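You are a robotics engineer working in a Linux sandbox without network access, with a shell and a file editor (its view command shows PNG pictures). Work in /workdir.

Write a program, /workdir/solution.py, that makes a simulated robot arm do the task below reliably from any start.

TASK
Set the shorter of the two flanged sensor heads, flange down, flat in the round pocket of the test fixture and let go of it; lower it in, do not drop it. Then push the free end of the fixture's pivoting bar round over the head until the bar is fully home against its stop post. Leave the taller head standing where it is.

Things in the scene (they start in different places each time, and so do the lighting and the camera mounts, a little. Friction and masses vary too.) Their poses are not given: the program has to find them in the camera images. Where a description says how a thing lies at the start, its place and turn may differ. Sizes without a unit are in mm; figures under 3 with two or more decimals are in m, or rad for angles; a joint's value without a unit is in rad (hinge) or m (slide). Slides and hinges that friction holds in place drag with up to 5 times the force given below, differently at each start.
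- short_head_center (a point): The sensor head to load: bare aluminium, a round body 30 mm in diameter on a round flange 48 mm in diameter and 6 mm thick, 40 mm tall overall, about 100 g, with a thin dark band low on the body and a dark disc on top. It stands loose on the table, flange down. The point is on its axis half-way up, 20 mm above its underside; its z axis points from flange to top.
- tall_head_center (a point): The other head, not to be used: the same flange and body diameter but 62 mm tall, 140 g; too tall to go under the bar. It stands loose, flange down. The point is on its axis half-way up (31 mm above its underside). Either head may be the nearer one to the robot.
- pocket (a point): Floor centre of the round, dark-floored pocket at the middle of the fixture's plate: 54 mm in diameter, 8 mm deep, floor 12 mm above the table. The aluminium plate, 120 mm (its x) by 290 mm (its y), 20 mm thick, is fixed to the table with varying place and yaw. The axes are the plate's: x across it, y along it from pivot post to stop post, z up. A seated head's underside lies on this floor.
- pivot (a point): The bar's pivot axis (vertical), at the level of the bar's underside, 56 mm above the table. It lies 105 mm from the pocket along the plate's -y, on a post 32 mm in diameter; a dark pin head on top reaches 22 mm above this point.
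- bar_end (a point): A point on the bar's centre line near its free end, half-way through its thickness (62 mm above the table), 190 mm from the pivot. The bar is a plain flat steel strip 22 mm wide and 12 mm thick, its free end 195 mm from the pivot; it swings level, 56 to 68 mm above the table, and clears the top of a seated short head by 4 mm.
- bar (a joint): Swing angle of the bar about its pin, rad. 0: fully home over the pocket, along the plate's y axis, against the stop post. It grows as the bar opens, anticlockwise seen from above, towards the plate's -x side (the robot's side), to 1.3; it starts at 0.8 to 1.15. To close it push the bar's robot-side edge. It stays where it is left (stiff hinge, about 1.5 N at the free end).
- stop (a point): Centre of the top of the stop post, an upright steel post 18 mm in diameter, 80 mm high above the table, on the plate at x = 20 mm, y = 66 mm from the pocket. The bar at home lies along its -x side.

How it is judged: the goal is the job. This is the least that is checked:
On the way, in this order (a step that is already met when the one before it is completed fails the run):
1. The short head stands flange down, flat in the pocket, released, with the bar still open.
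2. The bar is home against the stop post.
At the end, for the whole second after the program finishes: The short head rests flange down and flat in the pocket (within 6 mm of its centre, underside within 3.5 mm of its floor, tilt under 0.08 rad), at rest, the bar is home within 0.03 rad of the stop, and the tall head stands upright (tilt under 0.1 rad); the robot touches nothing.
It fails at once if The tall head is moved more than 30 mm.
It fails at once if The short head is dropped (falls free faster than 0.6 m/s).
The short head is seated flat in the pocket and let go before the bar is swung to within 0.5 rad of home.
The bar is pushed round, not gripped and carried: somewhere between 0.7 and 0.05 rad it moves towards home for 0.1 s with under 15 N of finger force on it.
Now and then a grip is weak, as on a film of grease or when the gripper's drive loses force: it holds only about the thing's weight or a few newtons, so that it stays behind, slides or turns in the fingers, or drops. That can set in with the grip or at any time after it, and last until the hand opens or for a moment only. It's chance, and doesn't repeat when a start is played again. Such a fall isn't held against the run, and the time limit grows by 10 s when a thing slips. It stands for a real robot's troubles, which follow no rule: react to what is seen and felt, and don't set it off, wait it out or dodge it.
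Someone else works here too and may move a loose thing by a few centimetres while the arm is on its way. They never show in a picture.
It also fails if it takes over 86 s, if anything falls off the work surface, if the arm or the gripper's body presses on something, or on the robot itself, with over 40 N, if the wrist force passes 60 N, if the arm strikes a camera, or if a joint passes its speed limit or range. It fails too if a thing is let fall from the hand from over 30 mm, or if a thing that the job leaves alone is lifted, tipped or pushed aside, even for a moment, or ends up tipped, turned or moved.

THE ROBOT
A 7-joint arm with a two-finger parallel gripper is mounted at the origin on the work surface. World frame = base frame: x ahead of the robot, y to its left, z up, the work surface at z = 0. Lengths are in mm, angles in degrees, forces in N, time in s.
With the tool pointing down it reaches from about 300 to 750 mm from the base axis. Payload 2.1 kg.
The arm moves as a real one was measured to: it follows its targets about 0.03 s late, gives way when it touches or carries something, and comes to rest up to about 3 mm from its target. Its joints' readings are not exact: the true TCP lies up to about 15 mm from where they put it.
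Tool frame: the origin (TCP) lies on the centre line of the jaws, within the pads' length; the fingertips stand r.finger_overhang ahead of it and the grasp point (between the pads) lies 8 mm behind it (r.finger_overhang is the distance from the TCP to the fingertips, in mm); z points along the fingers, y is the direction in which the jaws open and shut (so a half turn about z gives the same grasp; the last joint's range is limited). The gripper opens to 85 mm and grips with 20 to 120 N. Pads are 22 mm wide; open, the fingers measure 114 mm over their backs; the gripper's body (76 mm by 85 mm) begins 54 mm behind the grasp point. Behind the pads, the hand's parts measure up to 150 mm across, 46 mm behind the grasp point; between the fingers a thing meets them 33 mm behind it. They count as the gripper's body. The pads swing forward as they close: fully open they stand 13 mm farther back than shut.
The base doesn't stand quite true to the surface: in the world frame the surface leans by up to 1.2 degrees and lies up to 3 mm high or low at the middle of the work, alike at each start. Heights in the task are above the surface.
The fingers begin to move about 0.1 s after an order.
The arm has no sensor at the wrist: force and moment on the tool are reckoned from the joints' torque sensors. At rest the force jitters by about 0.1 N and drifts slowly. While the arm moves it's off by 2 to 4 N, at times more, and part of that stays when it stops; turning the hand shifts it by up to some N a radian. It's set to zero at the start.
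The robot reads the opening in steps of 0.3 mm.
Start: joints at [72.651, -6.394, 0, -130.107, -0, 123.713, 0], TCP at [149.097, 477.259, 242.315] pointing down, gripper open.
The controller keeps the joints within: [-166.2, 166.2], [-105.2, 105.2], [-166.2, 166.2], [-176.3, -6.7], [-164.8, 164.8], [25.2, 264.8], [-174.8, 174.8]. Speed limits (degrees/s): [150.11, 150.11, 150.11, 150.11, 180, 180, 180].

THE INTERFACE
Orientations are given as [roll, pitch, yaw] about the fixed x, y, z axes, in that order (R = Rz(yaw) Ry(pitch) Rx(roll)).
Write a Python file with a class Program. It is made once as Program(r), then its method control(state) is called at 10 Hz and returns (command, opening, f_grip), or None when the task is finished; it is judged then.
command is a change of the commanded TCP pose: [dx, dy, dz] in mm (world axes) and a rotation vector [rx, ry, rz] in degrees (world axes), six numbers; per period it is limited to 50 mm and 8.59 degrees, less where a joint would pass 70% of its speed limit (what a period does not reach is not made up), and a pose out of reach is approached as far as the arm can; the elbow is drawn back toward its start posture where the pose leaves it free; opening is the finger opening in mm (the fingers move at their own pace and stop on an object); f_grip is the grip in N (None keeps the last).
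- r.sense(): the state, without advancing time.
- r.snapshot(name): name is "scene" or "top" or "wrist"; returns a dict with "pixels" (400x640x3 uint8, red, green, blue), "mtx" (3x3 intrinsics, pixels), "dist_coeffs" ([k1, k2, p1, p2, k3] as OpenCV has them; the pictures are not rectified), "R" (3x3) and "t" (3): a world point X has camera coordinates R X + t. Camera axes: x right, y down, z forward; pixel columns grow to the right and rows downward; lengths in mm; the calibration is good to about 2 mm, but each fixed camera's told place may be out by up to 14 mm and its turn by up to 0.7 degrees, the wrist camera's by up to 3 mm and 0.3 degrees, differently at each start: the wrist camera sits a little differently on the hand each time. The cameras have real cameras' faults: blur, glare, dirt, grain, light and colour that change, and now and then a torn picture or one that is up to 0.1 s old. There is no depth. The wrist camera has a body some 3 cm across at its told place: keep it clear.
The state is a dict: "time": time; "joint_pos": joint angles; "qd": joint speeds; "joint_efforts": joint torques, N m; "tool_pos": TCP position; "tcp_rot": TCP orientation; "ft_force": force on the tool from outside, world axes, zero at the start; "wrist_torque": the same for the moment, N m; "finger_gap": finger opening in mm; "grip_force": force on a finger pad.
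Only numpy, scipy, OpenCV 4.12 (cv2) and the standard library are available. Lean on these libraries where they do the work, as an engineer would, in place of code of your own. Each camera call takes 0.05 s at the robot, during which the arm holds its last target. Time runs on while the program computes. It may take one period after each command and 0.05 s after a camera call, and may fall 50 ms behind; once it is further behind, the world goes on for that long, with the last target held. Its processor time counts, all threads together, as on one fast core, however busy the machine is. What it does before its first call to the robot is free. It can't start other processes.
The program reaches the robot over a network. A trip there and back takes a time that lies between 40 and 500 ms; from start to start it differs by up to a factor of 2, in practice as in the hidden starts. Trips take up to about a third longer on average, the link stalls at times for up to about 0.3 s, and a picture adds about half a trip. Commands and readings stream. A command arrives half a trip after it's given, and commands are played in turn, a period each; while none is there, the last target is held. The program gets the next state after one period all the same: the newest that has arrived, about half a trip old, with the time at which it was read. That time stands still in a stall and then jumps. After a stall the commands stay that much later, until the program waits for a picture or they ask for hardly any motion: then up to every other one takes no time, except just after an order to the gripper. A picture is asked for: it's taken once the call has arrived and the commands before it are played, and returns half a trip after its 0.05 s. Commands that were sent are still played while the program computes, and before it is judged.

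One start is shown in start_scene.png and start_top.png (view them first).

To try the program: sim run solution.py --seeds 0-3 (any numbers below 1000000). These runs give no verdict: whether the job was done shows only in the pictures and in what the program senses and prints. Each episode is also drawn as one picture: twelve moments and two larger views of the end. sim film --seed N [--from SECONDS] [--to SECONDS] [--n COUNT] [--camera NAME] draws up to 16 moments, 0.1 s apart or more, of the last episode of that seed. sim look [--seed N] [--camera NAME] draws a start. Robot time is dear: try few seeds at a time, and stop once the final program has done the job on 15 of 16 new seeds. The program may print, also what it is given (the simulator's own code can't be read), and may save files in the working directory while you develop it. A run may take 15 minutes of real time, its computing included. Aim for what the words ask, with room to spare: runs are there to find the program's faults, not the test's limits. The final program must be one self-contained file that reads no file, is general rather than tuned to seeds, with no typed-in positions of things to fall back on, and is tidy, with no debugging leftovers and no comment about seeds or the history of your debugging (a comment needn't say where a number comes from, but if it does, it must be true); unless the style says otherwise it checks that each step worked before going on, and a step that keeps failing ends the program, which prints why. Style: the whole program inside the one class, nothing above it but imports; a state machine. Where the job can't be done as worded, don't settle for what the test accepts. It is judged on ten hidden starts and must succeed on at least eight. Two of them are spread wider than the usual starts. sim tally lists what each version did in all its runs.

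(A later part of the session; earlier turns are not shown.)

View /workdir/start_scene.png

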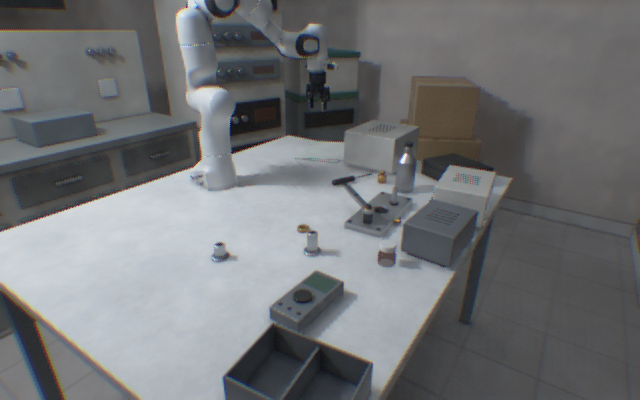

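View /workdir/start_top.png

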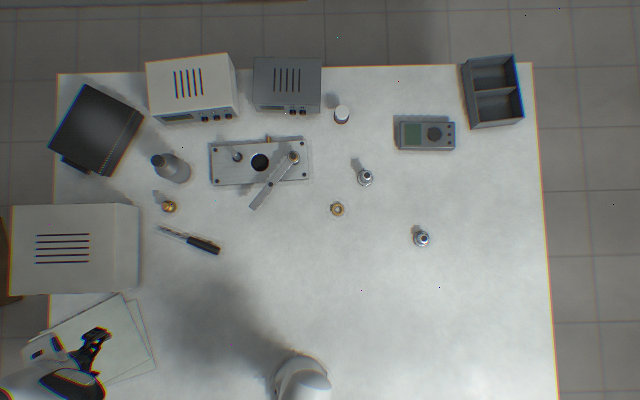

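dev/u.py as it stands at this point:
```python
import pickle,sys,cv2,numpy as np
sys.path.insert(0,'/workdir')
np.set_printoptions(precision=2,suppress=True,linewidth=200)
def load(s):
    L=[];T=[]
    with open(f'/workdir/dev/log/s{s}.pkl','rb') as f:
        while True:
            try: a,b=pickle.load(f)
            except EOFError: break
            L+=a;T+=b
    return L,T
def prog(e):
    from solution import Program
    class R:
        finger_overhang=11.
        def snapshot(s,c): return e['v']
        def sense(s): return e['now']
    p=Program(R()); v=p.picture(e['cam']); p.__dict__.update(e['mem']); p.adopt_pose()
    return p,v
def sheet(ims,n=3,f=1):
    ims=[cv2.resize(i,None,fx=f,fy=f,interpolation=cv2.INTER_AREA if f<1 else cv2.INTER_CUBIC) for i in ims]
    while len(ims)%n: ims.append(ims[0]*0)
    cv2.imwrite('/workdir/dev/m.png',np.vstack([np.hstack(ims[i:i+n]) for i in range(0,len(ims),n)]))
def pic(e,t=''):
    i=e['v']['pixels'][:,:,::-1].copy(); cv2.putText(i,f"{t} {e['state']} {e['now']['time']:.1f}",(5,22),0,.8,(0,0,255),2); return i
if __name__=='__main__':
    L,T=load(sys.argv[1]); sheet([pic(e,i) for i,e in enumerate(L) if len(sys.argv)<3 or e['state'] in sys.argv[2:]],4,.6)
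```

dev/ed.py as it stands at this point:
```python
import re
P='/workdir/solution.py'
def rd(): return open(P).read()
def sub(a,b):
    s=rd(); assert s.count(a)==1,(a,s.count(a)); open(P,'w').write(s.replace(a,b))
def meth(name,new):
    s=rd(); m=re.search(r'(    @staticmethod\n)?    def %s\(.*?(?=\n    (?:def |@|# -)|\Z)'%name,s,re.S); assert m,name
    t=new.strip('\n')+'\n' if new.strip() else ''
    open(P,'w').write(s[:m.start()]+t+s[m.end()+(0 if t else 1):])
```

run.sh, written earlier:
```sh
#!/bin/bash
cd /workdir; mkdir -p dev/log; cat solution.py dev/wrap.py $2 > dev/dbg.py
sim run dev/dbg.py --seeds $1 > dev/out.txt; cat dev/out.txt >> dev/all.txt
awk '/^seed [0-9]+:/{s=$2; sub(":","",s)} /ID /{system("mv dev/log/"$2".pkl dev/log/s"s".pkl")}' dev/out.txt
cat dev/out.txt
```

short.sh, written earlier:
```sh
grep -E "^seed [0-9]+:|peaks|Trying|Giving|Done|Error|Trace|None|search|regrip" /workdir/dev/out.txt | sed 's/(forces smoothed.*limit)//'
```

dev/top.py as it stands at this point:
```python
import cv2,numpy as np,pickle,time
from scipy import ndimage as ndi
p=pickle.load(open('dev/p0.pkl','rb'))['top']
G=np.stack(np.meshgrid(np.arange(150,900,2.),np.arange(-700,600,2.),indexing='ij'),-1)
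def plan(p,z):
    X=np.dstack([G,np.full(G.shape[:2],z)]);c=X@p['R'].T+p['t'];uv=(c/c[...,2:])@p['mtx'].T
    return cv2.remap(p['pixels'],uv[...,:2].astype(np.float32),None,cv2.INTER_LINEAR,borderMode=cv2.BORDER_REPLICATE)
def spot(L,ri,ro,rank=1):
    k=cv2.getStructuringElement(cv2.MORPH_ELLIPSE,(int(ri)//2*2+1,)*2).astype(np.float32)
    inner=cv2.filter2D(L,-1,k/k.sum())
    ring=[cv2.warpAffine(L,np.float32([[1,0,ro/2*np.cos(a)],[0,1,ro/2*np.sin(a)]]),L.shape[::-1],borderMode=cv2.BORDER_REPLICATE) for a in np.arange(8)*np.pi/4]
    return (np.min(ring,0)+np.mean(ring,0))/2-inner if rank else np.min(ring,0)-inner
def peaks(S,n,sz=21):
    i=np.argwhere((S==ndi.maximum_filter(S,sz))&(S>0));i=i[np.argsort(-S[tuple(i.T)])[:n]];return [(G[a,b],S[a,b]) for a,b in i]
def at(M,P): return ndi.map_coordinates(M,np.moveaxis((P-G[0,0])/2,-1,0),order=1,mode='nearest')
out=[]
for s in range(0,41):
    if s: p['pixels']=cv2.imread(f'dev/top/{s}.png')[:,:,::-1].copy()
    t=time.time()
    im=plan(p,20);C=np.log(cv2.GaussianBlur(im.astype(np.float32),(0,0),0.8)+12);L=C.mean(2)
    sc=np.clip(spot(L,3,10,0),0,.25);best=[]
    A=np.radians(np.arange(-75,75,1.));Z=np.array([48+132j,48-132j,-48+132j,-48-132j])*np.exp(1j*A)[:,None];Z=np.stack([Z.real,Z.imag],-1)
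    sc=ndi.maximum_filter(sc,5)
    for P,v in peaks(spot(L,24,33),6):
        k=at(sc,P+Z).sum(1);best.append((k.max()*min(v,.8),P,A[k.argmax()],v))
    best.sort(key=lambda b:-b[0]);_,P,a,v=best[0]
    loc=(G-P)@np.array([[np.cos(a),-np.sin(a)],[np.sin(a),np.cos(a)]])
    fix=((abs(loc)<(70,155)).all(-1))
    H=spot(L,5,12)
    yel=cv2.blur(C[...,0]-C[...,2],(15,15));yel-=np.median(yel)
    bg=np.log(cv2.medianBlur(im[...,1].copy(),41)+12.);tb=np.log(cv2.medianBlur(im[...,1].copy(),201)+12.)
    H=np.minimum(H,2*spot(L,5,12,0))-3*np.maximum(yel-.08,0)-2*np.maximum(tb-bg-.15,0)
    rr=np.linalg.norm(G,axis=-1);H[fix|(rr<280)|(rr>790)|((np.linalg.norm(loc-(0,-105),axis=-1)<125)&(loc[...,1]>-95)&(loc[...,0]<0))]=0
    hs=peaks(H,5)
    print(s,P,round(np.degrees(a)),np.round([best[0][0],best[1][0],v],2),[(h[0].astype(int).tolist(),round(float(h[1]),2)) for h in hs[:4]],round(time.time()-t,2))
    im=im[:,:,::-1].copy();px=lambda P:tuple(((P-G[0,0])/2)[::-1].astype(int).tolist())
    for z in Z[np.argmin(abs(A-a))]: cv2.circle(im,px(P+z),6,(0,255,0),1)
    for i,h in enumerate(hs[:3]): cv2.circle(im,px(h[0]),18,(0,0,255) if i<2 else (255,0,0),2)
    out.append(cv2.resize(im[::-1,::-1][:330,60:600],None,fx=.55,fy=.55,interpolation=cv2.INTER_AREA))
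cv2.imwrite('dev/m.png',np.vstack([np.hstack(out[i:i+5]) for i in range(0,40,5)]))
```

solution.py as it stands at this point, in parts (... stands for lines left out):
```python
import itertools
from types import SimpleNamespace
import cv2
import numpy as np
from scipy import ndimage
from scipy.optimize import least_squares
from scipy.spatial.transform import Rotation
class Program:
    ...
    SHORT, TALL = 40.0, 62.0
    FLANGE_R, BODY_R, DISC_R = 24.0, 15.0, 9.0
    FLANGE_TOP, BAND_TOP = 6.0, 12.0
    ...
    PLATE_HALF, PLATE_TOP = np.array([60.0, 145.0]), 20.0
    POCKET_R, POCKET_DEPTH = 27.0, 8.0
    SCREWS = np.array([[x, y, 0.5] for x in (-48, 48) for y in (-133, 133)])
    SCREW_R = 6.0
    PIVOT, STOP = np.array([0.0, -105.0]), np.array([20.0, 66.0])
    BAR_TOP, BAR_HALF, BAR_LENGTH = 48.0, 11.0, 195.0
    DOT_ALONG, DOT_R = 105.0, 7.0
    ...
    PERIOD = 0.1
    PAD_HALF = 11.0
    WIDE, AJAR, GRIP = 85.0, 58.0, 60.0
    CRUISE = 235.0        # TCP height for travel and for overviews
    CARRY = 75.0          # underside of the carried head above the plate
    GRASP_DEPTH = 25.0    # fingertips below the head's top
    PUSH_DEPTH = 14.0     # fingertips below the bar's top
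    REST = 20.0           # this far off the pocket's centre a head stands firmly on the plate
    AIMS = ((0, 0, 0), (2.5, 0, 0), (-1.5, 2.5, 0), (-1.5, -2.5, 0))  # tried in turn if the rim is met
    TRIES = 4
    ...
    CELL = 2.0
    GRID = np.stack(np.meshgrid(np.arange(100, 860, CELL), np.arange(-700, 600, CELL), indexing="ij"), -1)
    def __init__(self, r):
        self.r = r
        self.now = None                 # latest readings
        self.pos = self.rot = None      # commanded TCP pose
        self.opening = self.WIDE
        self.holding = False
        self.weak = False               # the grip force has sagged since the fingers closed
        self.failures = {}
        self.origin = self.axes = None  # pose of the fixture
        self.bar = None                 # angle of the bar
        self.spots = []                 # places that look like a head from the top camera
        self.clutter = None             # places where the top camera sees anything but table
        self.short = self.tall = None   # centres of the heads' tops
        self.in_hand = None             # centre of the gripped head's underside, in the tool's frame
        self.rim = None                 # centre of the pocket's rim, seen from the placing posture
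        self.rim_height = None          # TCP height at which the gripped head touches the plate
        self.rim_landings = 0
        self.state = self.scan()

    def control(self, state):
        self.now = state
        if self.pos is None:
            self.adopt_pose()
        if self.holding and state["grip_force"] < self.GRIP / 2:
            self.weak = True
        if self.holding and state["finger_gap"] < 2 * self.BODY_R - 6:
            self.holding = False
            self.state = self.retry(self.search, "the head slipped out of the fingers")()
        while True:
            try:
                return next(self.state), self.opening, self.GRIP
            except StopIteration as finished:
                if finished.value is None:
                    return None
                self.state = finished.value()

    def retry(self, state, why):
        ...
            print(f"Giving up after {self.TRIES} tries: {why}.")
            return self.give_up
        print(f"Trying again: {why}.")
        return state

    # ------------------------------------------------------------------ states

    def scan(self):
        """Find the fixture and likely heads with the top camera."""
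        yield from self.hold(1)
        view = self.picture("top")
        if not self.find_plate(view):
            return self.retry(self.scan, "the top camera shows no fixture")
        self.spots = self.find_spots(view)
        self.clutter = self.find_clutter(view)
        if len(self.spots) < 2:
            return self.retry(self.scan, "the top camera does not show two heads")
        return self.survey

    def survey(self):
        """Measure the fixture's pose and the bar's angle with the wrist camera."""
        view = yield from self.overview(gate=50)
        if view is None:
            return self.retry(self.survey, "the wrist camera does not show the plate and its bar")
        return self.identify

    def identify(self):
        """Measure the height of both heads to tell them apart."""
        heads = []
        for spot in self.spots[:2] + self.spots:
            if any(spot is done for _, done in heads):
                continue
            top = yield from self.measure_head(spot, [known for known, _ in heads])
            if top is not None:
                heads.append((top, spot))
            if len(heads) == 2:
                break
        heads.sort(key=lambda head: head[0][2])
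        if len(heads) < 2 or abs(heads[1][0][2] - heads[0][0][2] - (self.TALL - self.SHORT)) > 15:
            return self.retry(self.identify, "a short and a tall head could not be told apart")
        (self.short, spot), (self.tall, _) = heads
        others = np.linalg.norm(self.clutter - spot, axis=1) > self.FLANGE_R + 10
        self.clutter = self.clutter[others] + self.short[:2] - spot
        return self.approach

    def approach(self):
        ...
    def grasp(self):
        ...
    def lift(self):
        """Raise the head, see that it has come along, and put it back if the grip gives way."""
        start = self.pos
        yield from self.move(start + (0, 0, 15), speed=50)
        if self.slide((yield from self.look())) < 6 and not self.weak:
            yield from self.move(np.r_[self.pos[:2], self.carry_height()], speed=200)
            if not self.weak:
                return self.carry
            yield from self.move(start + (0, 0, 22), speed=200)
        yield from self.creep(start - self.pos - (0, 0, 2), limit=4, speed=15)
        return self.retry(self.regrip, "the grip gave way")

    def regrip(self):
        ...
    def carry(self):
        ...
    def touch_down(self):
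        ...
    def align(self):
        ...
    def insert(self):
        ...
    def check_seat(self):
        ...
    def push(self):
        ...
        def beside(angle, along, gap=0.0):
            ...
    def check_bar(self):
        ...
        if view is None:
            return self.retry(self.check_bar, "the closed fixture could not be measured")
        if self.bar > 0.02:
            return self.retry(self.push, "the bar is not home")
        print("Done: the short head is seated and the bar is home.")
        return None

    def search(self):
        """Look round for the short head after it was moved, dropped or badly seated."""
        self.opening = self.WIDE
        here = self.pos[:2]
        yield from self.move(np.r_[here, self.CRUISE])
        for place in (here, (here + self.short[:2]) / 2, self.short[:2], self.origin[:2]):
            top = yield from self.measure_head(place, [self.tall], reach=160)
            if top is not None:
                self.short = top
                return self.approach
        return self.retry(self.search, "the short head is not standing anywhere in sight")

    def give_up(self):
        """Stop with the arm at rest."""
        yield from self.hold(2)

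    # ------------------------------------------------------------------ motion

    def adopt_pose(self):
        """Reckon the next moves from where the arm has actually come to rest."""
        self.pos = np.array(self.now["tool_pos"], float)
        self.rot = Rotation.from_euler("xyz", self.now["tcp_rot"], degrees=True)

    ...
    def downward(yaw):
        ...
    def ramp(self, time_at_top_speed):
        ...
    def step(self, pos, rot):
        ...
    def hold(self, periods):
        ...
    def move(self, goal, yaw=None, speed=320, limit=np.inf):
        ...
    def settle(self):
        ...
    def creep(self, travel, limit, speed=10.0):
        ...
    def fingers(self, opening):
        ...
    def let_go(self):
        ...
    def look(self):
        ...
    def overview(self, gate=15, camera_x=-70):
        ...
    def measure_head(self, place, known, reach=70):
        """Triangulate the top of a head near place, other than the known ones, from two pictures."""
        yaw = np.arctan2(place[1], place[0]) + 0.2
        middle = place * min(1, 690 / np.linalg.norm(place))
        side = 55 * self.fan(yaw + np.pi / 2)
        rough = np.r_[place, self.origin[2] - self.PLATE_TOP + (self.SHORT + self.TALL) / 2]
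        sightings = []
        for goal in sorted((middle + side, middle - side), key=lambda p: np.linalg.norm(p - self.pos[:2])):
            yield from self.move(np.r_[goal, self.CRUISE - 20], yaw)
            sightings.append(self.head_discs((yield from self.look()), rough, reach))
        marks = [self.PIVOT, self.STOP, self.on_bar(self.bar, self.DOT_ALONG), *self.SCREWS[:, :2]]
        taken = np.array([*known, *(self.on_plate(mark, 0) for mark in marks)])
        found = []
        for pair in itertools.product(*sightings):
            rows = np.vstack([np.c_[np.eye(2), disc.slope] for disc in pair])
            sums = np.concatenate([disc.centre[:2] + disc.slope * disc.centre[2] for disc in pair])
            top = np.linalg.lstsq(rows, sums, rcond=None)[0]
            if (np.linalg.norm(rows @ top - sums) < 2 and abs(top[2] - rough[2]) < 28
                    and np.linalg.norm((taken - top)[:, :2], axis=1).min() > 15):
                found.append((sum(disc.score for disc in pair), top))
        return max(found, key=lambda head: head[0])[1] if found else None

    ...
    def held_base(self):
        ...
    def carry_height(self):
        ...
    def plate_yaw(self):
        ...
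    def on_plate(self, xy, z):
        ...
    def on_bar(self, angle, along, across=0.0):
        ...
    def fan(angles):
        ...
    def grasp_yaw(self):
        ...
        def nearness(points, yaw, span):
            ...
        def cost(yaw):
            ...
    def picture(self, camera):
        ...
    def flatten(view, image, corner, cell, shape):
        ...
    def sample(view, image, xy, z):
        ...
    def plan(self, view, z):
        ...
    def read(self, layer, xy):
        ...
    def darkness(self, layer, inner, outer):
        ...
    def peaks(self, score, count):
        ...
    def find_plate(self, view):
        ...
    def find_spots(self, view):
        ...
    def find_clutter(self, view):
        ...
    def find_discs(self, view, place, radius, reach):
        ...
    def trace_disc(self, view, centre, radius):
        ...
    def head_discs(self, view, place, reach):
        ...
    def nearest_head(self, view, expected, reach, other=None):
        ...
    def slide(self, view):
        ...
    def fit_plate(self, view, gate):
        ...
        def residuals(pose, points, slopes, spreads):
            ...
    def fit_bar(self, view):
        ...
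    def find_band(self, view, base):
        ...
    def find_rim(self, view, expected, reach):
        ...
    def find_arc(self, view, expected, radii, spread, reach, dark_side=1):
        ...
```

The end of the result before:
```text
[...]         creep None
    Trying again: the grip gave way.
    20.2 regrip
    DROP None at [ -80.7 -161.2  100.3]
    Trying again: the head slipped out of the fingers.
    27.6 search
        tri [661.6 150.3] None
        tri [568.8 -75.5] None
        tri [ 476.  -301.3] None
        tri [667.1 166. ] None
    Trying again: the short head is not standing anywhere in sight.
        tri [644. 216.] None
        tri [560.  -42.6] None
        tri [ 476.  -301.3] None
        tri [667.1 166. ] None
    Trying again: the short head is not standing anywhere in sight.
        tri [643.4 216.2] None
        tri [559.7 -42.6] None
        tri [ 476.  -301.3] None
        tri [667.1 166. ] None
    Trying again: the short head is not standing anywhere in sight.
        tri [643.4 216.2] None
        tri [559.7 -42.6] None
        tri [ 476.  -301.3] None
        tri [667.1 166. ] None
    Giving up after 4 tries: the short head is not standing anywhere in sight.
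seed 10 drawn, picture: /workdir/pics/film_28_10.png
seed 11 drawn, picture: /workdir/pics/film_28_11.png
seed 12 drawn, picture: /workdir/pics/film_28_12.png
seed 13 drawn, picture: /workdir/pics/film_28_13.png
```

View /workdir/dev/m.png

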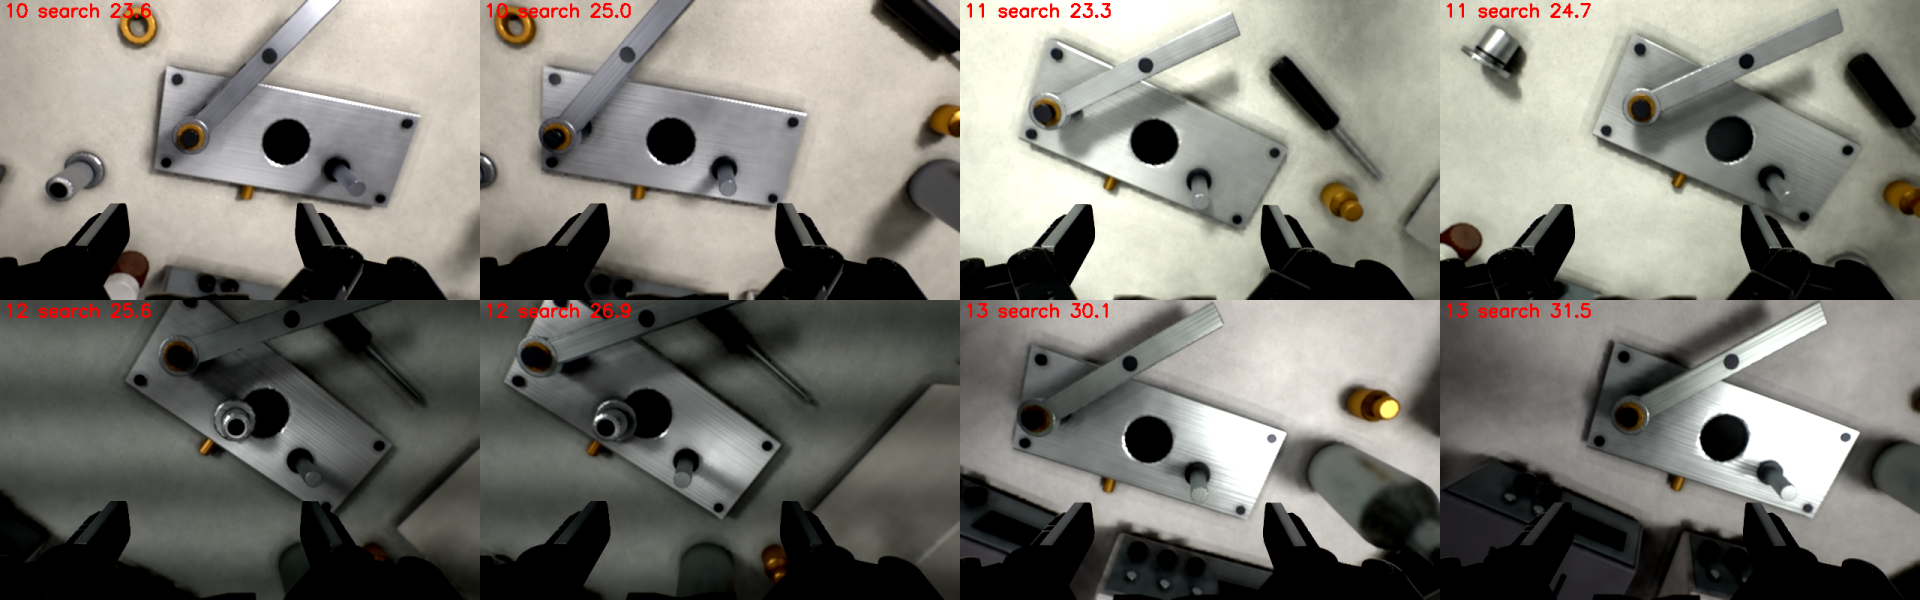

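```bash
cd /workdir/dev; python3 -c "
from u import *
ims=[]
for s in (10,11,13):
  L,T=load(s); ims+=[pic(e,s) for e in L if e['state']=='search'][2:4]
  ims.append(cv2.resize(cv2.imread(f'../pics/film_28_{s}.png')[675:,600:],(640,400)))
sheet(ims,3,.9)
for n,st,p,o in T[::2]:
    if 16<st['time']<24: print(n,round(st['time'],1),st['tool_pos'],st['ft_force'],round(st['finger_gap'],1),round(st['grip_force'],1))
"; grep -A25 "seed 13:" out.txt
```

View /workdir/dev/m.png

```text
grasp 16.1 [ 476.82 -302.69   33.73] [3.07 2.45 1.52] 58.0 0.0
grasp 16.2 [ 477.65 -302.47   33.95] [1.78 2.25 1.15] 58.0 0.0
grasp 16.4 [ 478.5  -302.39   33.56] [2.09 2.3  1.47] 58.0 0.0
grasp 16.6 [ 478.53 -302.42   33.57] [2.59 2.27 1.43] 34.7 0.0
lift 16.8 [ 479.19 -302.76   34.05] [1.81 3.74 1.02] 28.3 59.1
lift 17.1 [ 479.34 -302.93   34.14] [3.51 2.15 0.86] 29.1 21.4
lift 17.2 [ 479.41 -302.99   35.13] [ 1.79  3.76 -1.59] 29.1 20.6
lift 17.4 [ 479.83 -303.18   42.76] [ 3.02  2.56 -0.28] 29.1 20.6
lift 17.6 [ 479.8  -303.18   46.99] [ 2.44  1.61 -1.23] 29.1 20.6
lift 17.8 [ 479.7  -303.12   47.2 ] [ 1.68  1.58 -1.58] 29.1 20.6
lift 18.3 [ 479.68 -303.1    47.18] [ 1.66  1.7  -1.12] 29.1 20.6
lift 18.8 [ 479.53 -303.01   47.06] [ 1.68  1.86 -1.4 ] 29.1 20.6
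lift 19.0 [ 478.25 -302.21   45.18] [ 2.8   2.32 -0.19] 29.1 20.7
lift 19.2 [ 478.21 -302.2    41.66] [ 3.29  1.94 -0.14] 29.1 20.7
lift 19.4 [ 478.14 -302.15   39.14] [2.17 2.87 0.33] 29.1 20.7
lift 19.6 [ 478.   -302.07   35.9 ] [3.74 3.43 1.36] 29.1 20.7
lift 19.8 [ 478.17 -302.32   33.9 ] [2.54 2.45 2.06] 29.1 17.6
lift 20.0 [ 478.26 -302.35   33.91] [2.29 2.73 2.7 ] 29.1 20.6
regrip 20.2 [ 478.42 -302.37   33.91] [2.41 2.33 2.57] 29.1 20.6
regrip 20.4 [ 478.52 -302.39   33.91] [2.76 2.53 2.47] 29.1 20.6
regrip 20.6 [ 478.5  -302.28   33.53] [3.22 1.94 1.41] 51.2 0.0
grasp 20.8 [ 478.61 -302.38   33.59] [3.24 1.03 1.45] 58.0 0.0
grasp 21.0 [ 478.61 -302.37   33.59] [3.25 1.17 1.47] 58.0 0.0
grasp 21.2 [ 478.58 -302.43   33.61] [3.14 1.22 1.41] 58.0 0.0
grasp 21.4 [ 478.57 -302.43   33.9 ] [3.4  2.03 1.82] 58.0 0.0
grasp 22.0 [ 478.45 -302.36   33.82] [3.51 1.83 2.16] 58.0 0.0
grasp 22.2 [ 476.72 -301.6    33.59] [4.55 2.18 2.21] 58.0 0.0
grasp 22.4 [ 475.7  -301.14   33.59] [4.56 2.57 2.63] 58.0 0.0
grasp 22.6 [ 475.74 -301.13   33.61] [4.45 1.52 3.1 ] 33.6 0.4
lift 22.8 [ 475.25 -300.86   34.23] [ 4.39  3.69 -0.25] 28.3 59.0
lift 23.0 [ 475.27 -300.85   34.18] [4.15 3.37 0.49] 28.3 59.0
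lift 23.2 [ 475.87 -301.24   35.6 ] [ 3.73  3.2  -1.55] 28.3 59.0
lift 23.4 [ 475.93 -301.27   38.  ] [ 3.03  2.83 -0.77] 28.3 59.0
lift 23.6 [ 476.29 -301.47   45.84] [ 2.26  1.26 -2.14] 28.3 59.0
lift 23.7 [ 476.26 -301.44   47.48] [ 2.47  1.76 -2.07] 28.3 59.0
seed 13: ran (84.46 s, 0.1 s of it while the program computed)
  peaks (forces smoothed over 0.04 s; joint_speed as a share of its limit): {'wrist_N': 5.52, 'joint_speed': 0.43}; upsets: ['short_head was moved 32 mm at 5.9 s']
  printed:
    0.0 scan
    ID 342543c9
    0.0 survey
        plate [667.1 166.   25.9] [-0.7 -0.3  4.9] bar True 0.836
    3.8 identify
        tri [ 672. -258.] [ 660.1 -264.8   71.4]
        tri [ 502. -266.] [ 478.5 -304.3   47.5]
    10.6 approach
        head [ 477.4 -304.2   47.5] [-1.1  0.2  0. ]
        head [ 477.6 -303.2   47.5] [0.2 1.  0. ]
    13.4 grasp
        head [ 478.5 -302.4   47.5] [0.9 0.9 0. ]
    16.8 lift
        arc 15.0 [ 2.  -0.9]
        slide -0.0
        creep None
    Trying again: the grip gave way.
    20.2 regrip
    20.7 grasp
        head [ 476.  -301.3   47.5] [-2.5  1.   0. ]
    22.8 lift
        arc 15.0 [ 1.4 -2.2]
        slide 1.3
```

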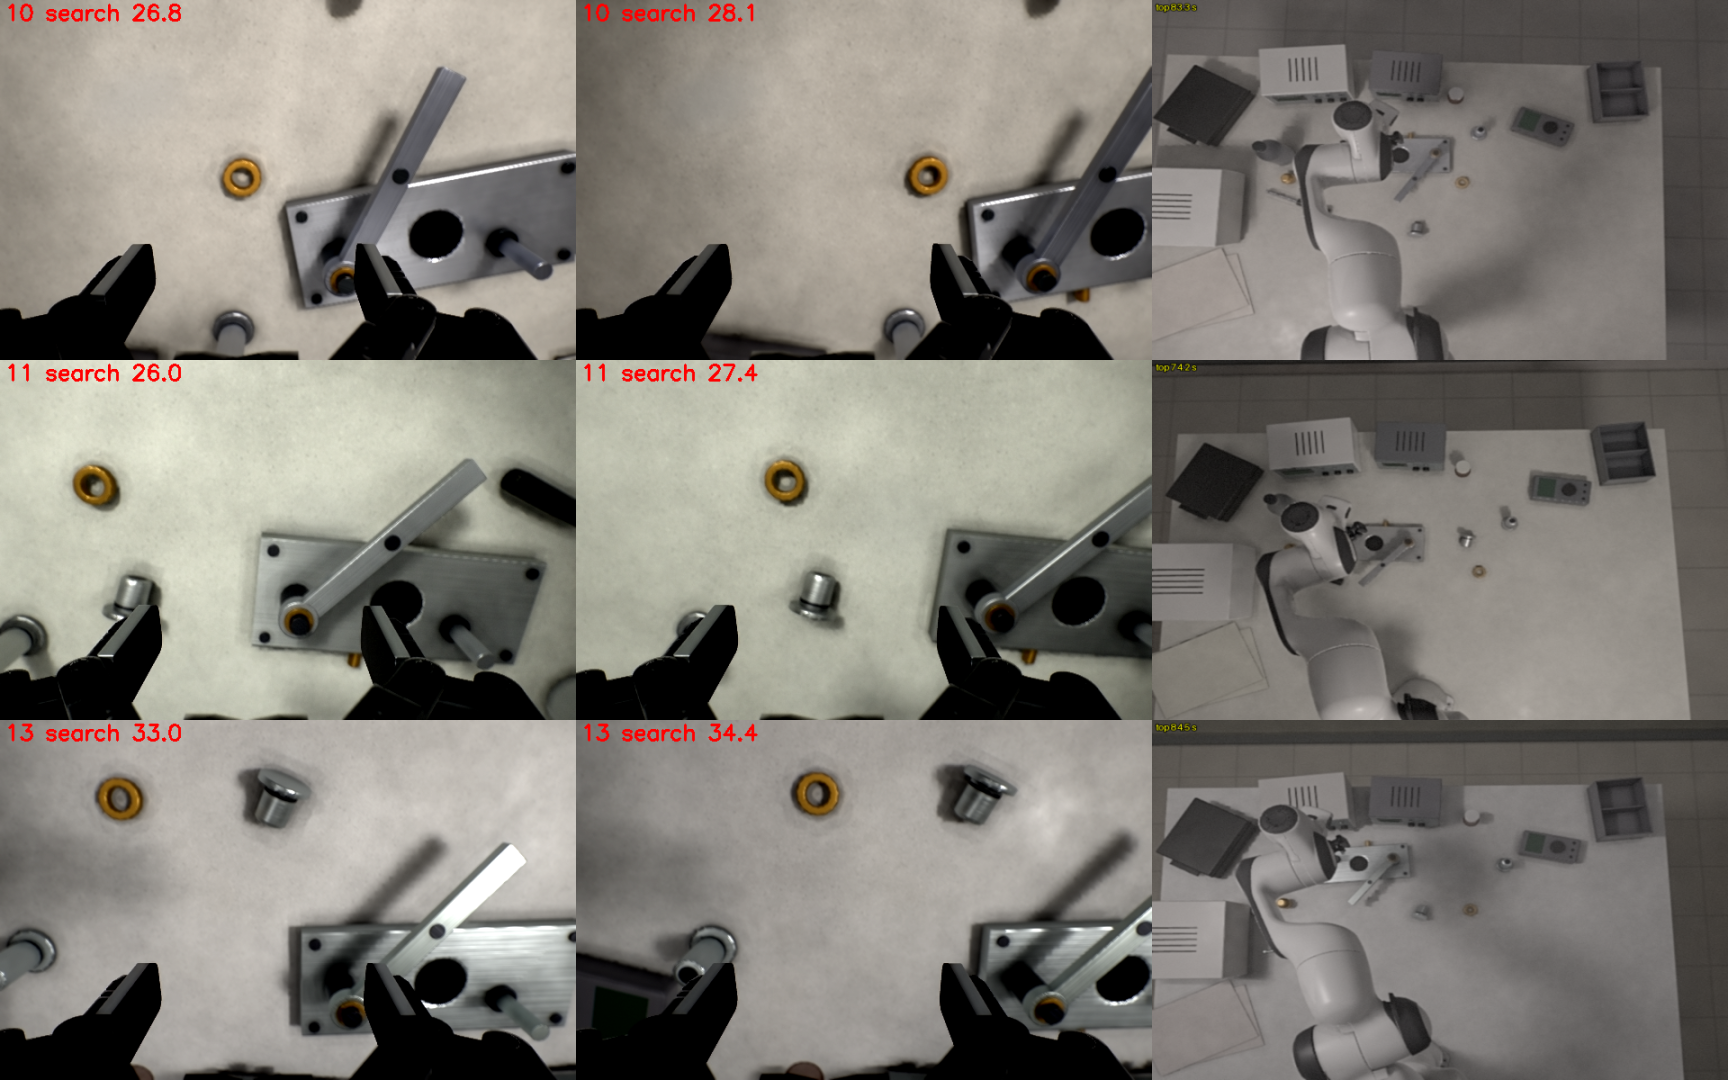

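```bash
cd /workdir/dev; python3 - <<'E'
from ed import *
meth('scan','''
    def scan(self):
        """Find the fixture and likely heads with the top camera, from the start pose, which hides neither."""
        if np.linalg.norm(self.pos - self.start["tool_pos"]) > 10:
            yield from self.move(self.start["tool_pos"], np.radians(self.start["tcp_rot"][2]), speed=250)
        frames = []
        for _ in range(3):
            yield from self.hold(1)
            frames.append(self.picture("top"))
        view = frames[0]
        view.pixels = np.sort([frame.pixels for frame in frames], axis=0)[1]  # outvotes a torn picture
        if not self.find_plate(view):
            return self.retry(self.scan, "the top camera shows no fixture")
        self.spots = self.find_spots(view)
        self.clutter = self.find_clutter(view)
        if len(self.spots) < 2:
            return self.retry(self.scan, "the top camera does not show two heads")
        return self.survey
''')
sub('self.retry(self.survey, "the wrist','self.retry(self.scan, "the wrist')
sub('self.retry(self.identify, "a short','self.retry(self.scan, "a short')
sub("        self.now = None                 # latest readings\n","        self.start = self.now = None    # first and latest readings\n")
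sub("""        if self.pos is None:
""","""        if self.start is None:
            self.start = state
""")
meth('search','''
    def search(self):
        """Look round for the short head after it was moved, dropped or badly seated."""
        self.opening = self.WIDE
        here, last = self.now["tool_pos"][:2], self.short[:2]
        yield from self.move(np.r_[self.pos[:2], self.CRUISE])
        route = [here]
        for place in ((here + last) / 2, last, self.origin[:2]):
            if all(np.linalg.norm(place - other) > 70 for other in route):
                route.append(place)
        for place in route + [0.85 * place for place in route]:
            top = yield from self.measure_head(place, [self.tall], reach=160)
            if top is not None:
                self.short = top
                return self.approach
        print("Giving up: the short head is not standing anywhere in sight; it may have fallen over.")
        return self.give_up
''')
sub("""        marks = [self.PIVOT, self.STOP, self.on_bar(self.bar, self.DOT_ALONG), *self.SCREWS[:, :2]]
        taken = np.array([*known, *(self.on_plate(mark, 0) for mark in marks)])
""","""        marks = [self.on_bar(self.bar, self.DOT_ALONG), *self.SCREWS[:, :2]]
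        taken = [(self.on_plate(mark, 0), 10) for mark in marks]
        taken += [(thing, 30) for thing in (*known, self.on_plate(self.PIVOT, 0), self.on_plate(self.STOP, 0))]
""")
sub("np.linalg.norm((taken - top)[:, :2], axis=1).min() > 15):","all(np.linalg.norm((thing - top)[:2]) > room for thing, room in taken)):")
sub("start - self.pos - (0, 0, 2)","start - self.pos - (0, 0, 5)")
E
cd /workdir; for s in $(seq 41 90); do f=$(sim look --seed $s --camera top | awk '{print $2}'); mv $f dev/top/$s.png; done; cd dev; python3 -c "
from u import *
d=pickle.load(open('p0.pkl','rb'));out=[]
for s in range(1,91):
    x=dict(d['top']);x['pixels']=cv2.imread(f'top/{s}.png')[:,:,::-1].copy()
    p,v=prog(dict(v=x,now=d['st'],cam='top',mem={}));ok=p.find_plate(v);sp=p.find_spots(v)
    im=p.flatten(v,v.pixels,np.r_[p.GRID[0,0],40],2,p.GRID.shape[:2])[:,:,::-1].copy();px=lambda P:tuple(((P[:2]-p.GRID[0,0])/2)[::-1].astype(int).tolist())
    if not ok: print('no plate',s)
    for z in p.SCREWS: cv2.circle(im,px(p.origin+p.axes@z),6,(0,255,0),2)
    for i,h in enumerate(sp): cv2.circle(im,px(h),20,(0,0,255) if i<2 else (255,0,0),3 if i<2 else 1)
    out.append(im[::-1,::-1][:330,60:600])
sheet(out,9,.4)
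"
```

View /workdir/dev/m.png

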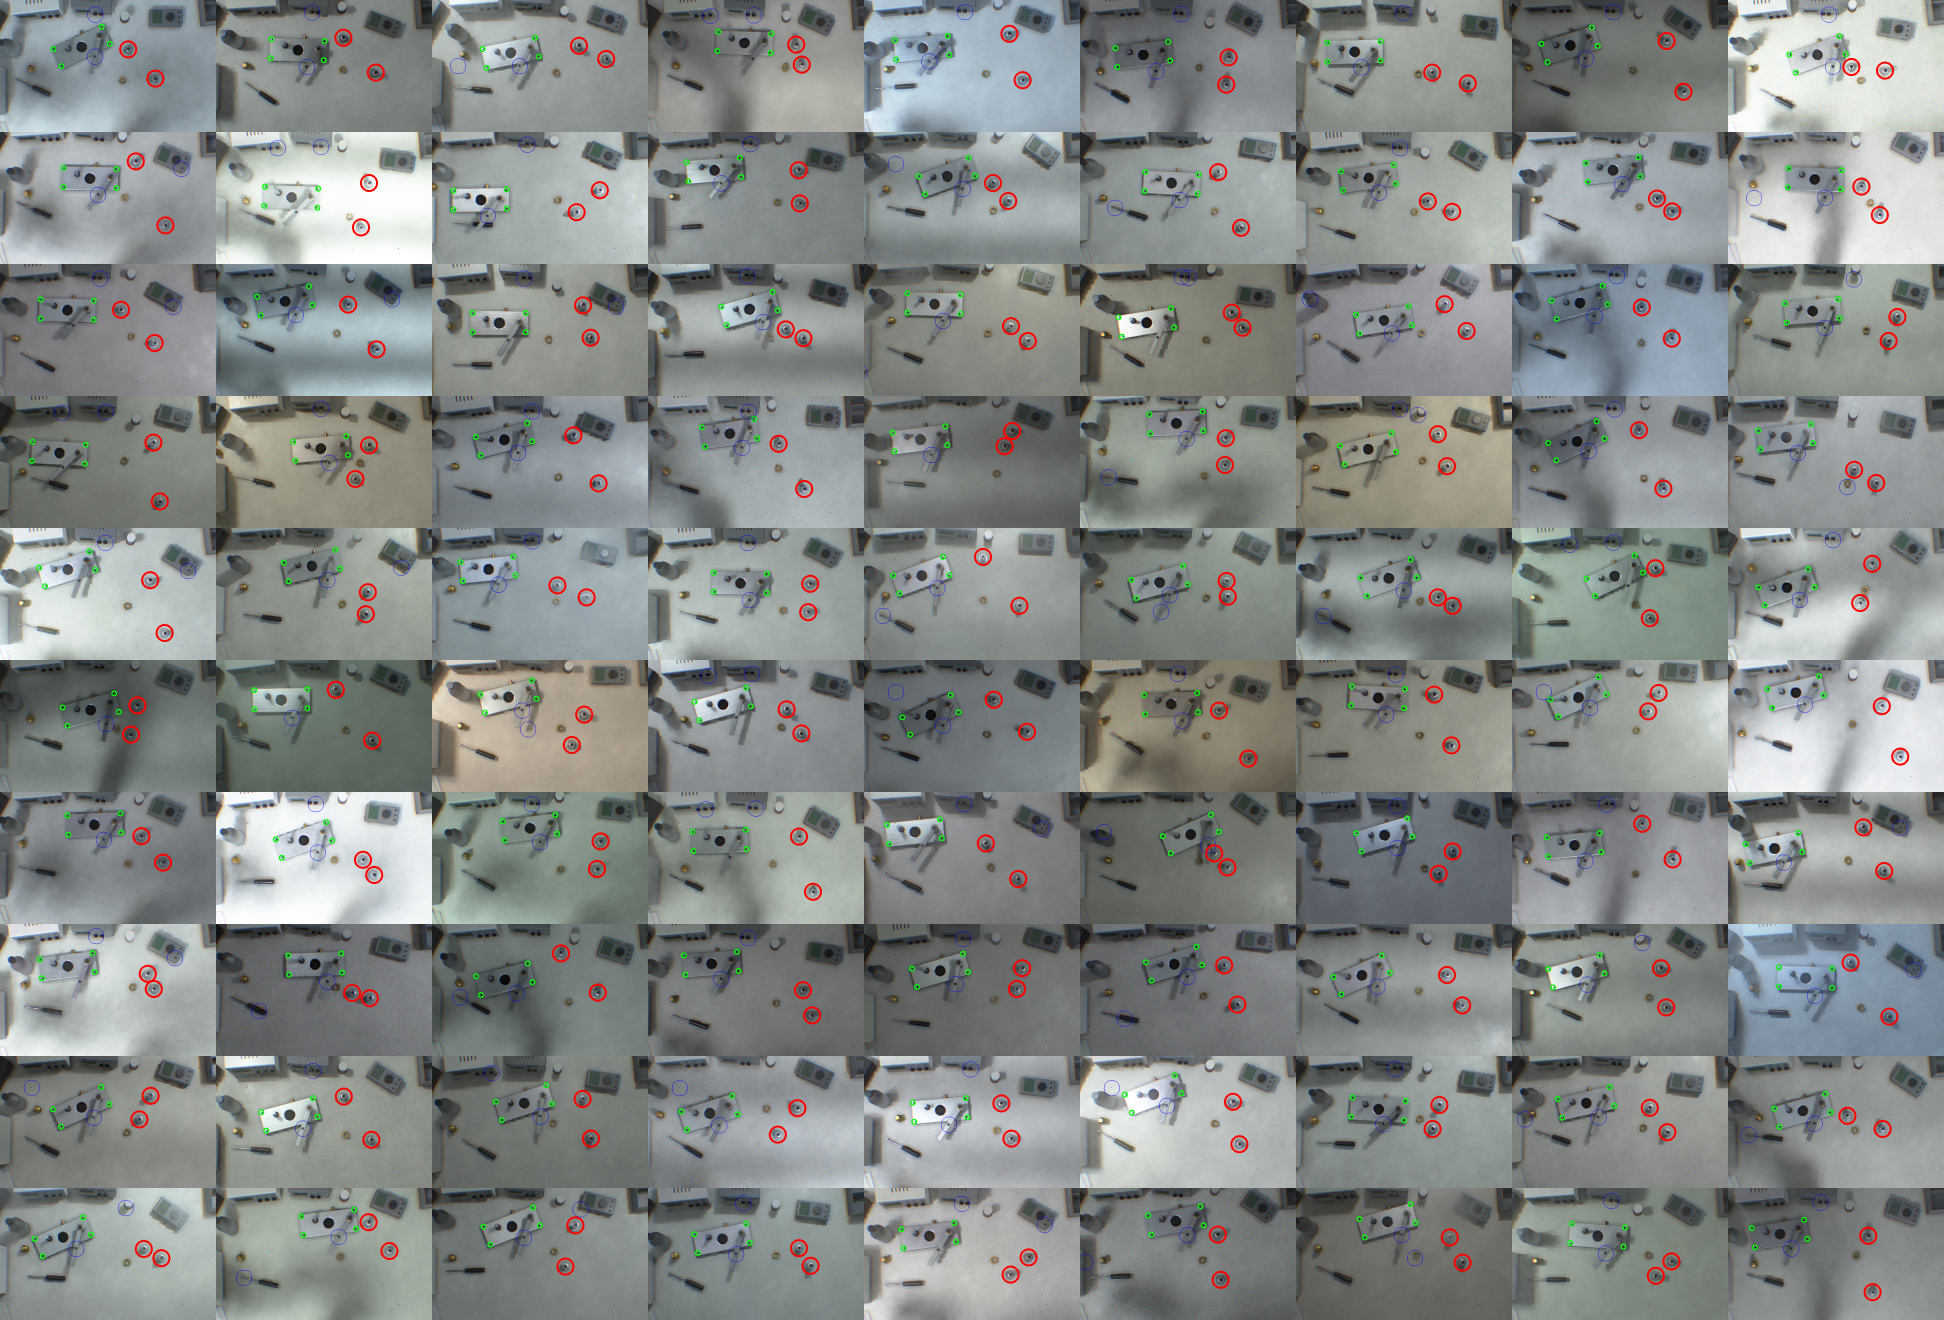

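```bash
cd /workdir/dev; python3 - <<'E'
from ed import *
meth('survey','''
    def survey(self):
        """Measure the fixture and its bar with the wrist camera, and correct the top camera's places by it."""
        rough = self.origin
        view = yield from self.overview(gate=50)
        if view is None:
            return self.retry(self.scan, "the wrist camera does not show the plate and its bar")
        offset = (self.origin - rough)[:2]
        self.spots = [spot + offset for spot in self.spots]
        self.clutter = self.clutter + offset
        return self.identify
''')
sub("""        others = np.linalg.norm(self.clutter - spot, axis=1) > self.FLANGE_R + 10
        self.clutter = self.clutter[others] + self.short[:2] - spot
""","""        self.clutter = self.clutter[np.linalg.norm(self.clutter - spot, axis=1) > self.FLANGE_R + 10]
""")
sub("found.append((sum(disc.score for disc in pair), top))","found.append((sum(disc.score for disc in pair) - np.linalg.norm(top[:2] - place) / (2 * reach), top))")
E
for s in 30 32 39 44 60; do ./run.sh $s > /dev/null; bash short.sh; grep picture out.txt; done; python3 -c "
from u import *
ims=[]
for s in (30,32,39,44,60):
  L,T=load(s); ims+=[pic([e for e in L if e['state']==n][0],s) for n in ('approach','grasp','push','check_bar') if any(e['state']==n for e in L)]
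sheet(ims,4,.75)"
```

View /workdir/dev/m.png

```text
seed 30: ran (48.05 s, 0.12 s of it while the program computed)
  peaks : {'wrist_N': 15.93, 'joint_speed': 0.37}
    Done: the short head is seated and the bar is home.
seed 30 drawn, picture: /workdir/pics/film_29_30.png
seed 32: ran (46.88 s, 0.12 s of it while the program computed)
  peaks : {'wrist_N': 10.72, 'joint_speed': 0.4}
    Done: the short head is seated and the bar is home.
seed 32 drawn, picture: /workdir/pics/film_30_32.png
seed 39: ran (56.25 s, 0.09 s of it while the program computed)
  peaks : {'wrist_N': 16.27, 'joint_speed': 0.33}
        tri [797.1 -16.7] None
        tri [797.1 -16.7] None
    Done: the short head is seated and the bar is home.
seed 39 drawn, picture: /workdir/pics/film_31_39.png
seed 44: ran (44.61 s, 0.09 s of it while the program computed)
  peaks : {'wrist_N': 13.9, 'joint_speed': 0.39}
    Done: the short head is seated and the bar is home.
seed 44 drawn, picture: /workdir/pics/film_32_44.png
seed 60: ran (47.57 s, 0.11 s of it while the program computed)
  peaks : {'wrist_N': 34.74, 'joint_speed': 0.4}
    Done: the short head is seated and the bar is home.
seed 60 drawn, picture: /workdir/pics/film_33_60.png
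```

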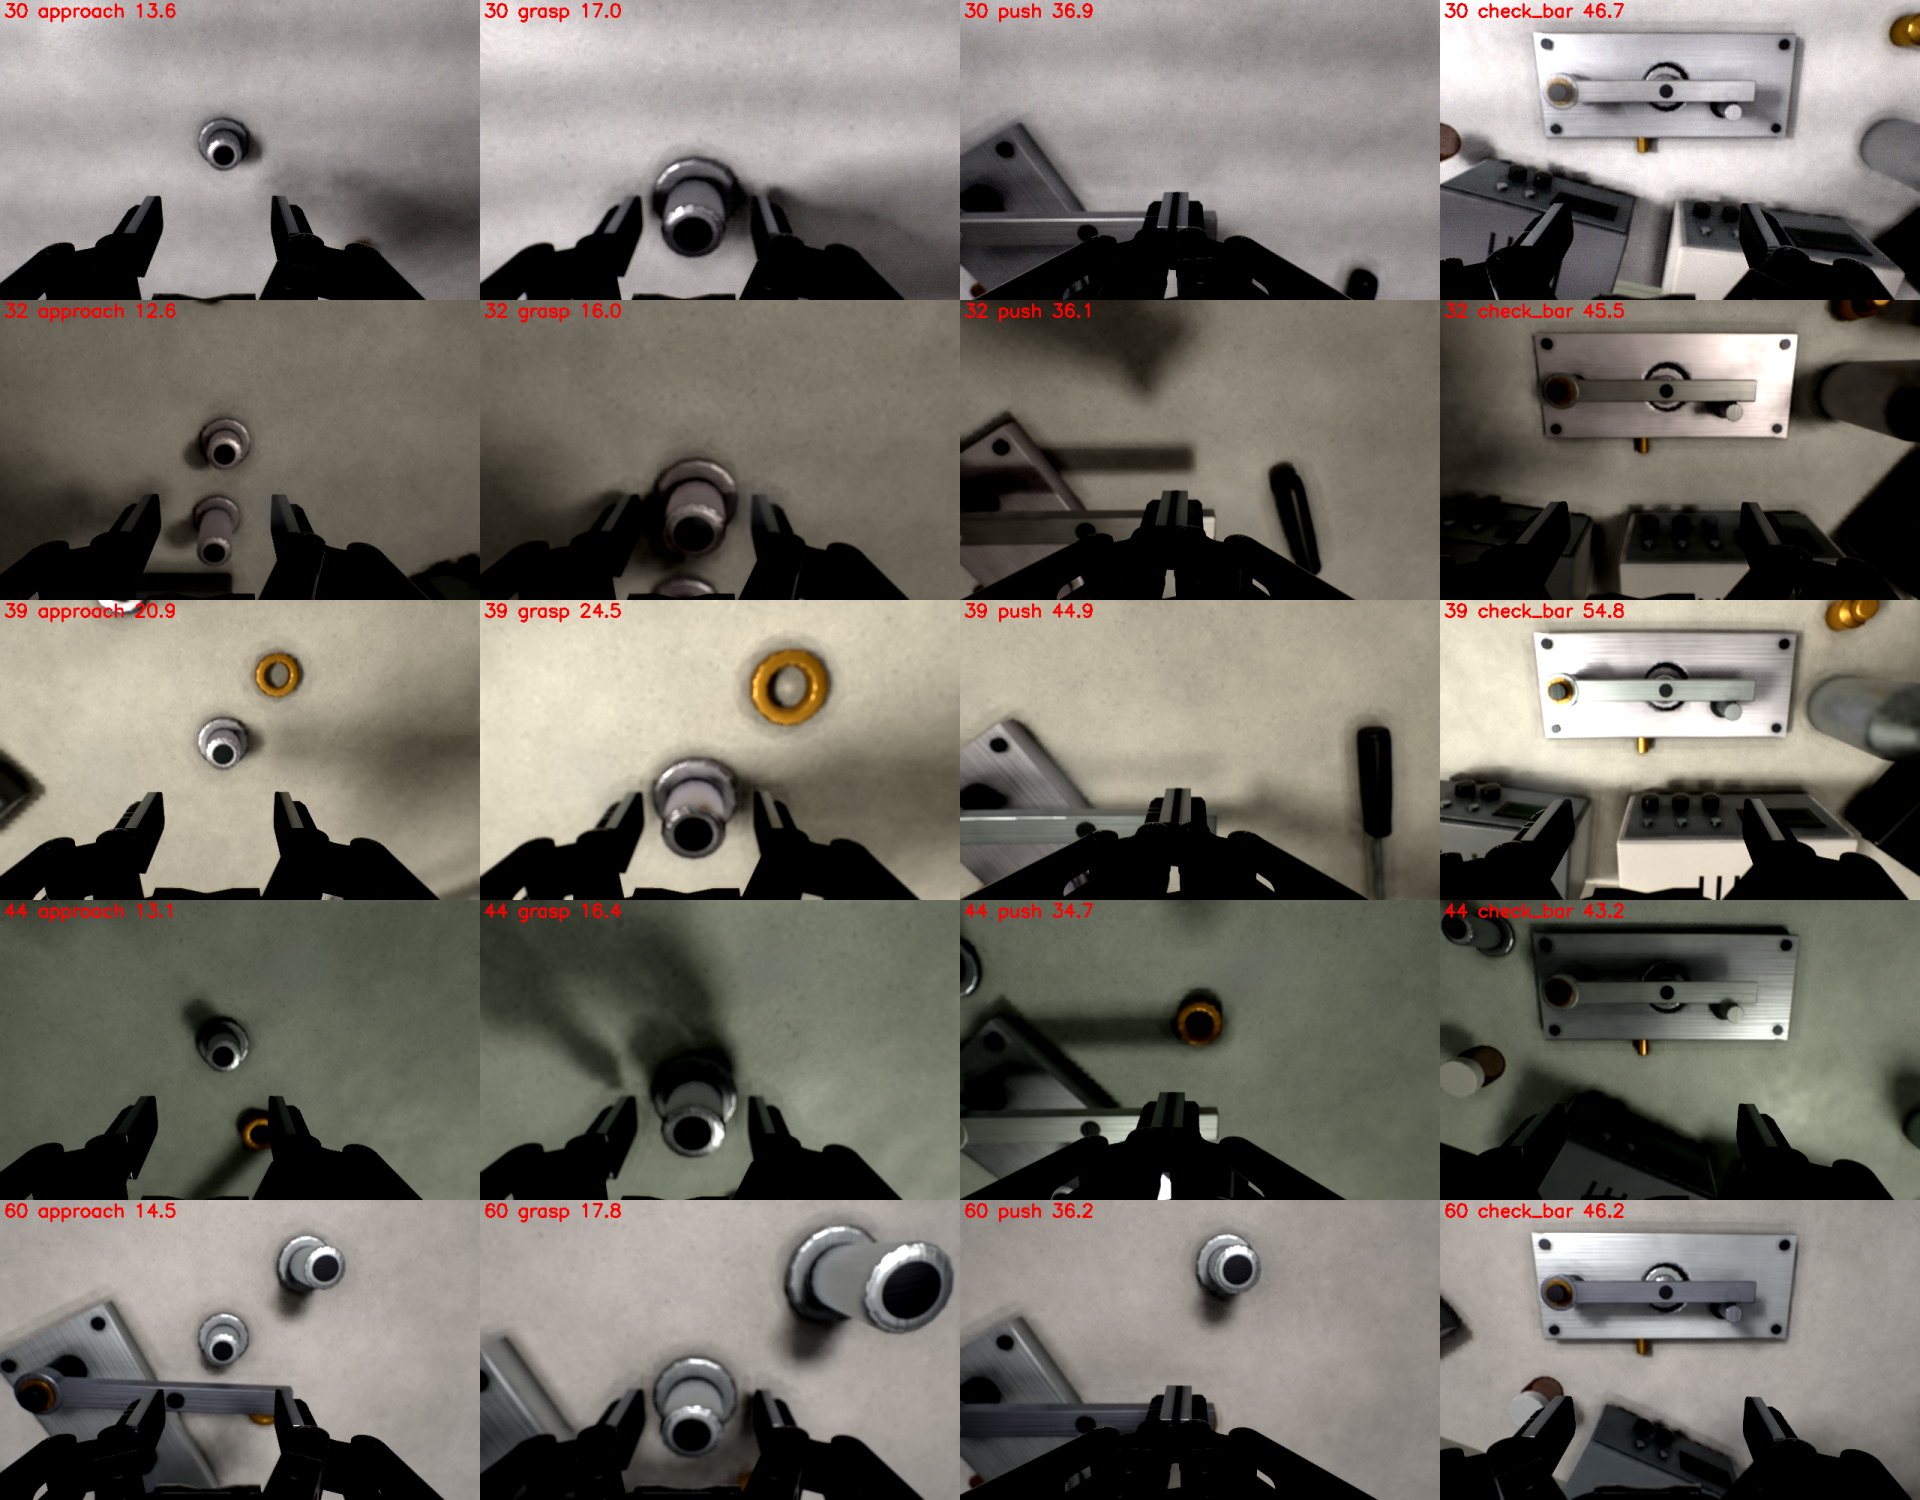

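```bash
cd /workdir/dev; cat out.txt; python3 -c "
from u import *
L,T=load(60)
for i,(n,st,p,o) in enumerate(T):
    if max(np.linalg.norm(t[1]['ft_force']) for t in T[max(i-4,0):i+8])>19: print(n,round(st['time'],1),st['tool_pos'],st['tool_pos']-p,st['ft_force'],round(st['finger_gap'],1),round(st['grip_force'],1))
"
```

```text
seed 60: ran (47.57 s, 0.11 s of it while the program computed)
  peaks (forces smoothed over 0.04 s; joint_speed as a share of its limit): {'wrist_N': 34.74, 'joint_speed': 0.4}
  printed:
    0.0 scan
    ID c7dee02a
    0.8 survey
        plate [630.9 -68.8  25.8] [-0.7 -0.4 26. ] bar True 1.099
    5.2 identify
        tri [ 468.9 -258.8] [ 466.5 -259.8   67. ]
        tri [ 534.9 -188.8] [ 536.5 -191.6   44.3]
    11.0 approach
        head [ 536.6 -195.2   44.3] [ 0.1 -3.6  0. ]
        head [ 536.5 -194.    44.3] [-0.1  1.2  0. ]
    15.3 grasp
        head [ 536.4 -192.3   44.3] [-0.1  1.8  0. ]
    18.8 lift
        arc 15.0 [ 0.7 -1.1]
        slide 3.1
    21.0 carry
        arc 26.5 [-2.6  0.8]
        arc 15.0 [-0.7 -1.4]
        slide 6.6
    22.5 touch_down
        creep (array([  0.1,  -0.1, -14.9]), array([10. , 13.7, 25.4]))
    26.5 align
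        arc 26.5 [ 0.9 -0.4]
        arc 24.0 [-3.2 -1.3]
        arc 15.0 [-2.6 -1.2]
    28.3 insert
        creep (array([  0.2,   0. , -11.6]), array([ 2.5, -1.2, 17.7]))
    31.9 check_seat
        plate [631.  -68.9  26.2] [-1.1 -0.4 25.9] bar True 1.095
        head [630.6 -70.1  58.2] [-0.  -1.7  0. ]
        arc 24.0 [-1.4  1.3]
    33.8 push
        creep (array([7.3, 5.3, 0.1]), array([-18.1,  67.9,  45.1]))
    44.7 check_bar
        plate [630.8 -68.8  25.8] [-1.3 -0.4 25.8] bar True 0.002
    Done: the short head is seated and the bar is home.
seed 60 drawn, picture: /workdir/pics/film_33_60.png
1 run
lift 19.8 [ 537.63 -192.74   43.7 ] [ 0.03 -0.03 -2.85] [ 0.73  3.06 -1.71] 28.3 59.3
lift 20.2 [ 537.61 -192.72   43.67] [ -0.    -0.01 -10.57] [ 0.67  2.41 -1.3 ] 28.3 59.3
lift 20.3 [ 537.66 -192.74   43.82] [  0.05  -0.03 -21.56] [ 1.06  2.54 -1.96] 28.3 59.3
lift 20.4 [ 537.99 -192.9    46.76] [  0.39  -0.19 -31.83] [ 0.71  2.54 -3.12] 28.3 59.2
lift 20.5 [ 538.42 -193.1    55.6 ] [  0.81  -0.39 -36.88] [ 1.65  1.38 -5.13] 28.3 59.2
lift 20.6 [ 538.55 -193.13   68.88] [  0.94  -0.43 -36.81] [ 1.62  2.43 -2.82] 28.3 59.3
lift 20.7 [ 538.24 -193.     81.16] [  0.63  -0.29 -35.67] [ 1.57  1.03 -4.56] 28.3 59.2
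lift 20.8 [ 535.46 -192.56   83.65] [ -2.14   0.14 -40.88] [  4.09   2.2  -27.84] 28.0 63.7
lift 20.9 [ 535.34 -192.34   88.18] [ -2.27   0.37 -39.22] [-0.48  2.05 -9.94] 28.0 66.0
carry 21.0 [ 540.35 -194.33  117.82] [ 0.88 -4.45 -9.58] [ 2.46  1.22 -0.74] 28.0 66.1
carry 21.1 [ 539.48 -193.89  129.  ] [ -5.14 -11.83   1.6 ] [1.21 1.44 1.48] 28.0 66.1
carry 21.2 [ 535.26 -192.16  131.64] [-17.14 -21.93   4.25] [ 0.52  1.5  -0.45] 28.0 66.1
```

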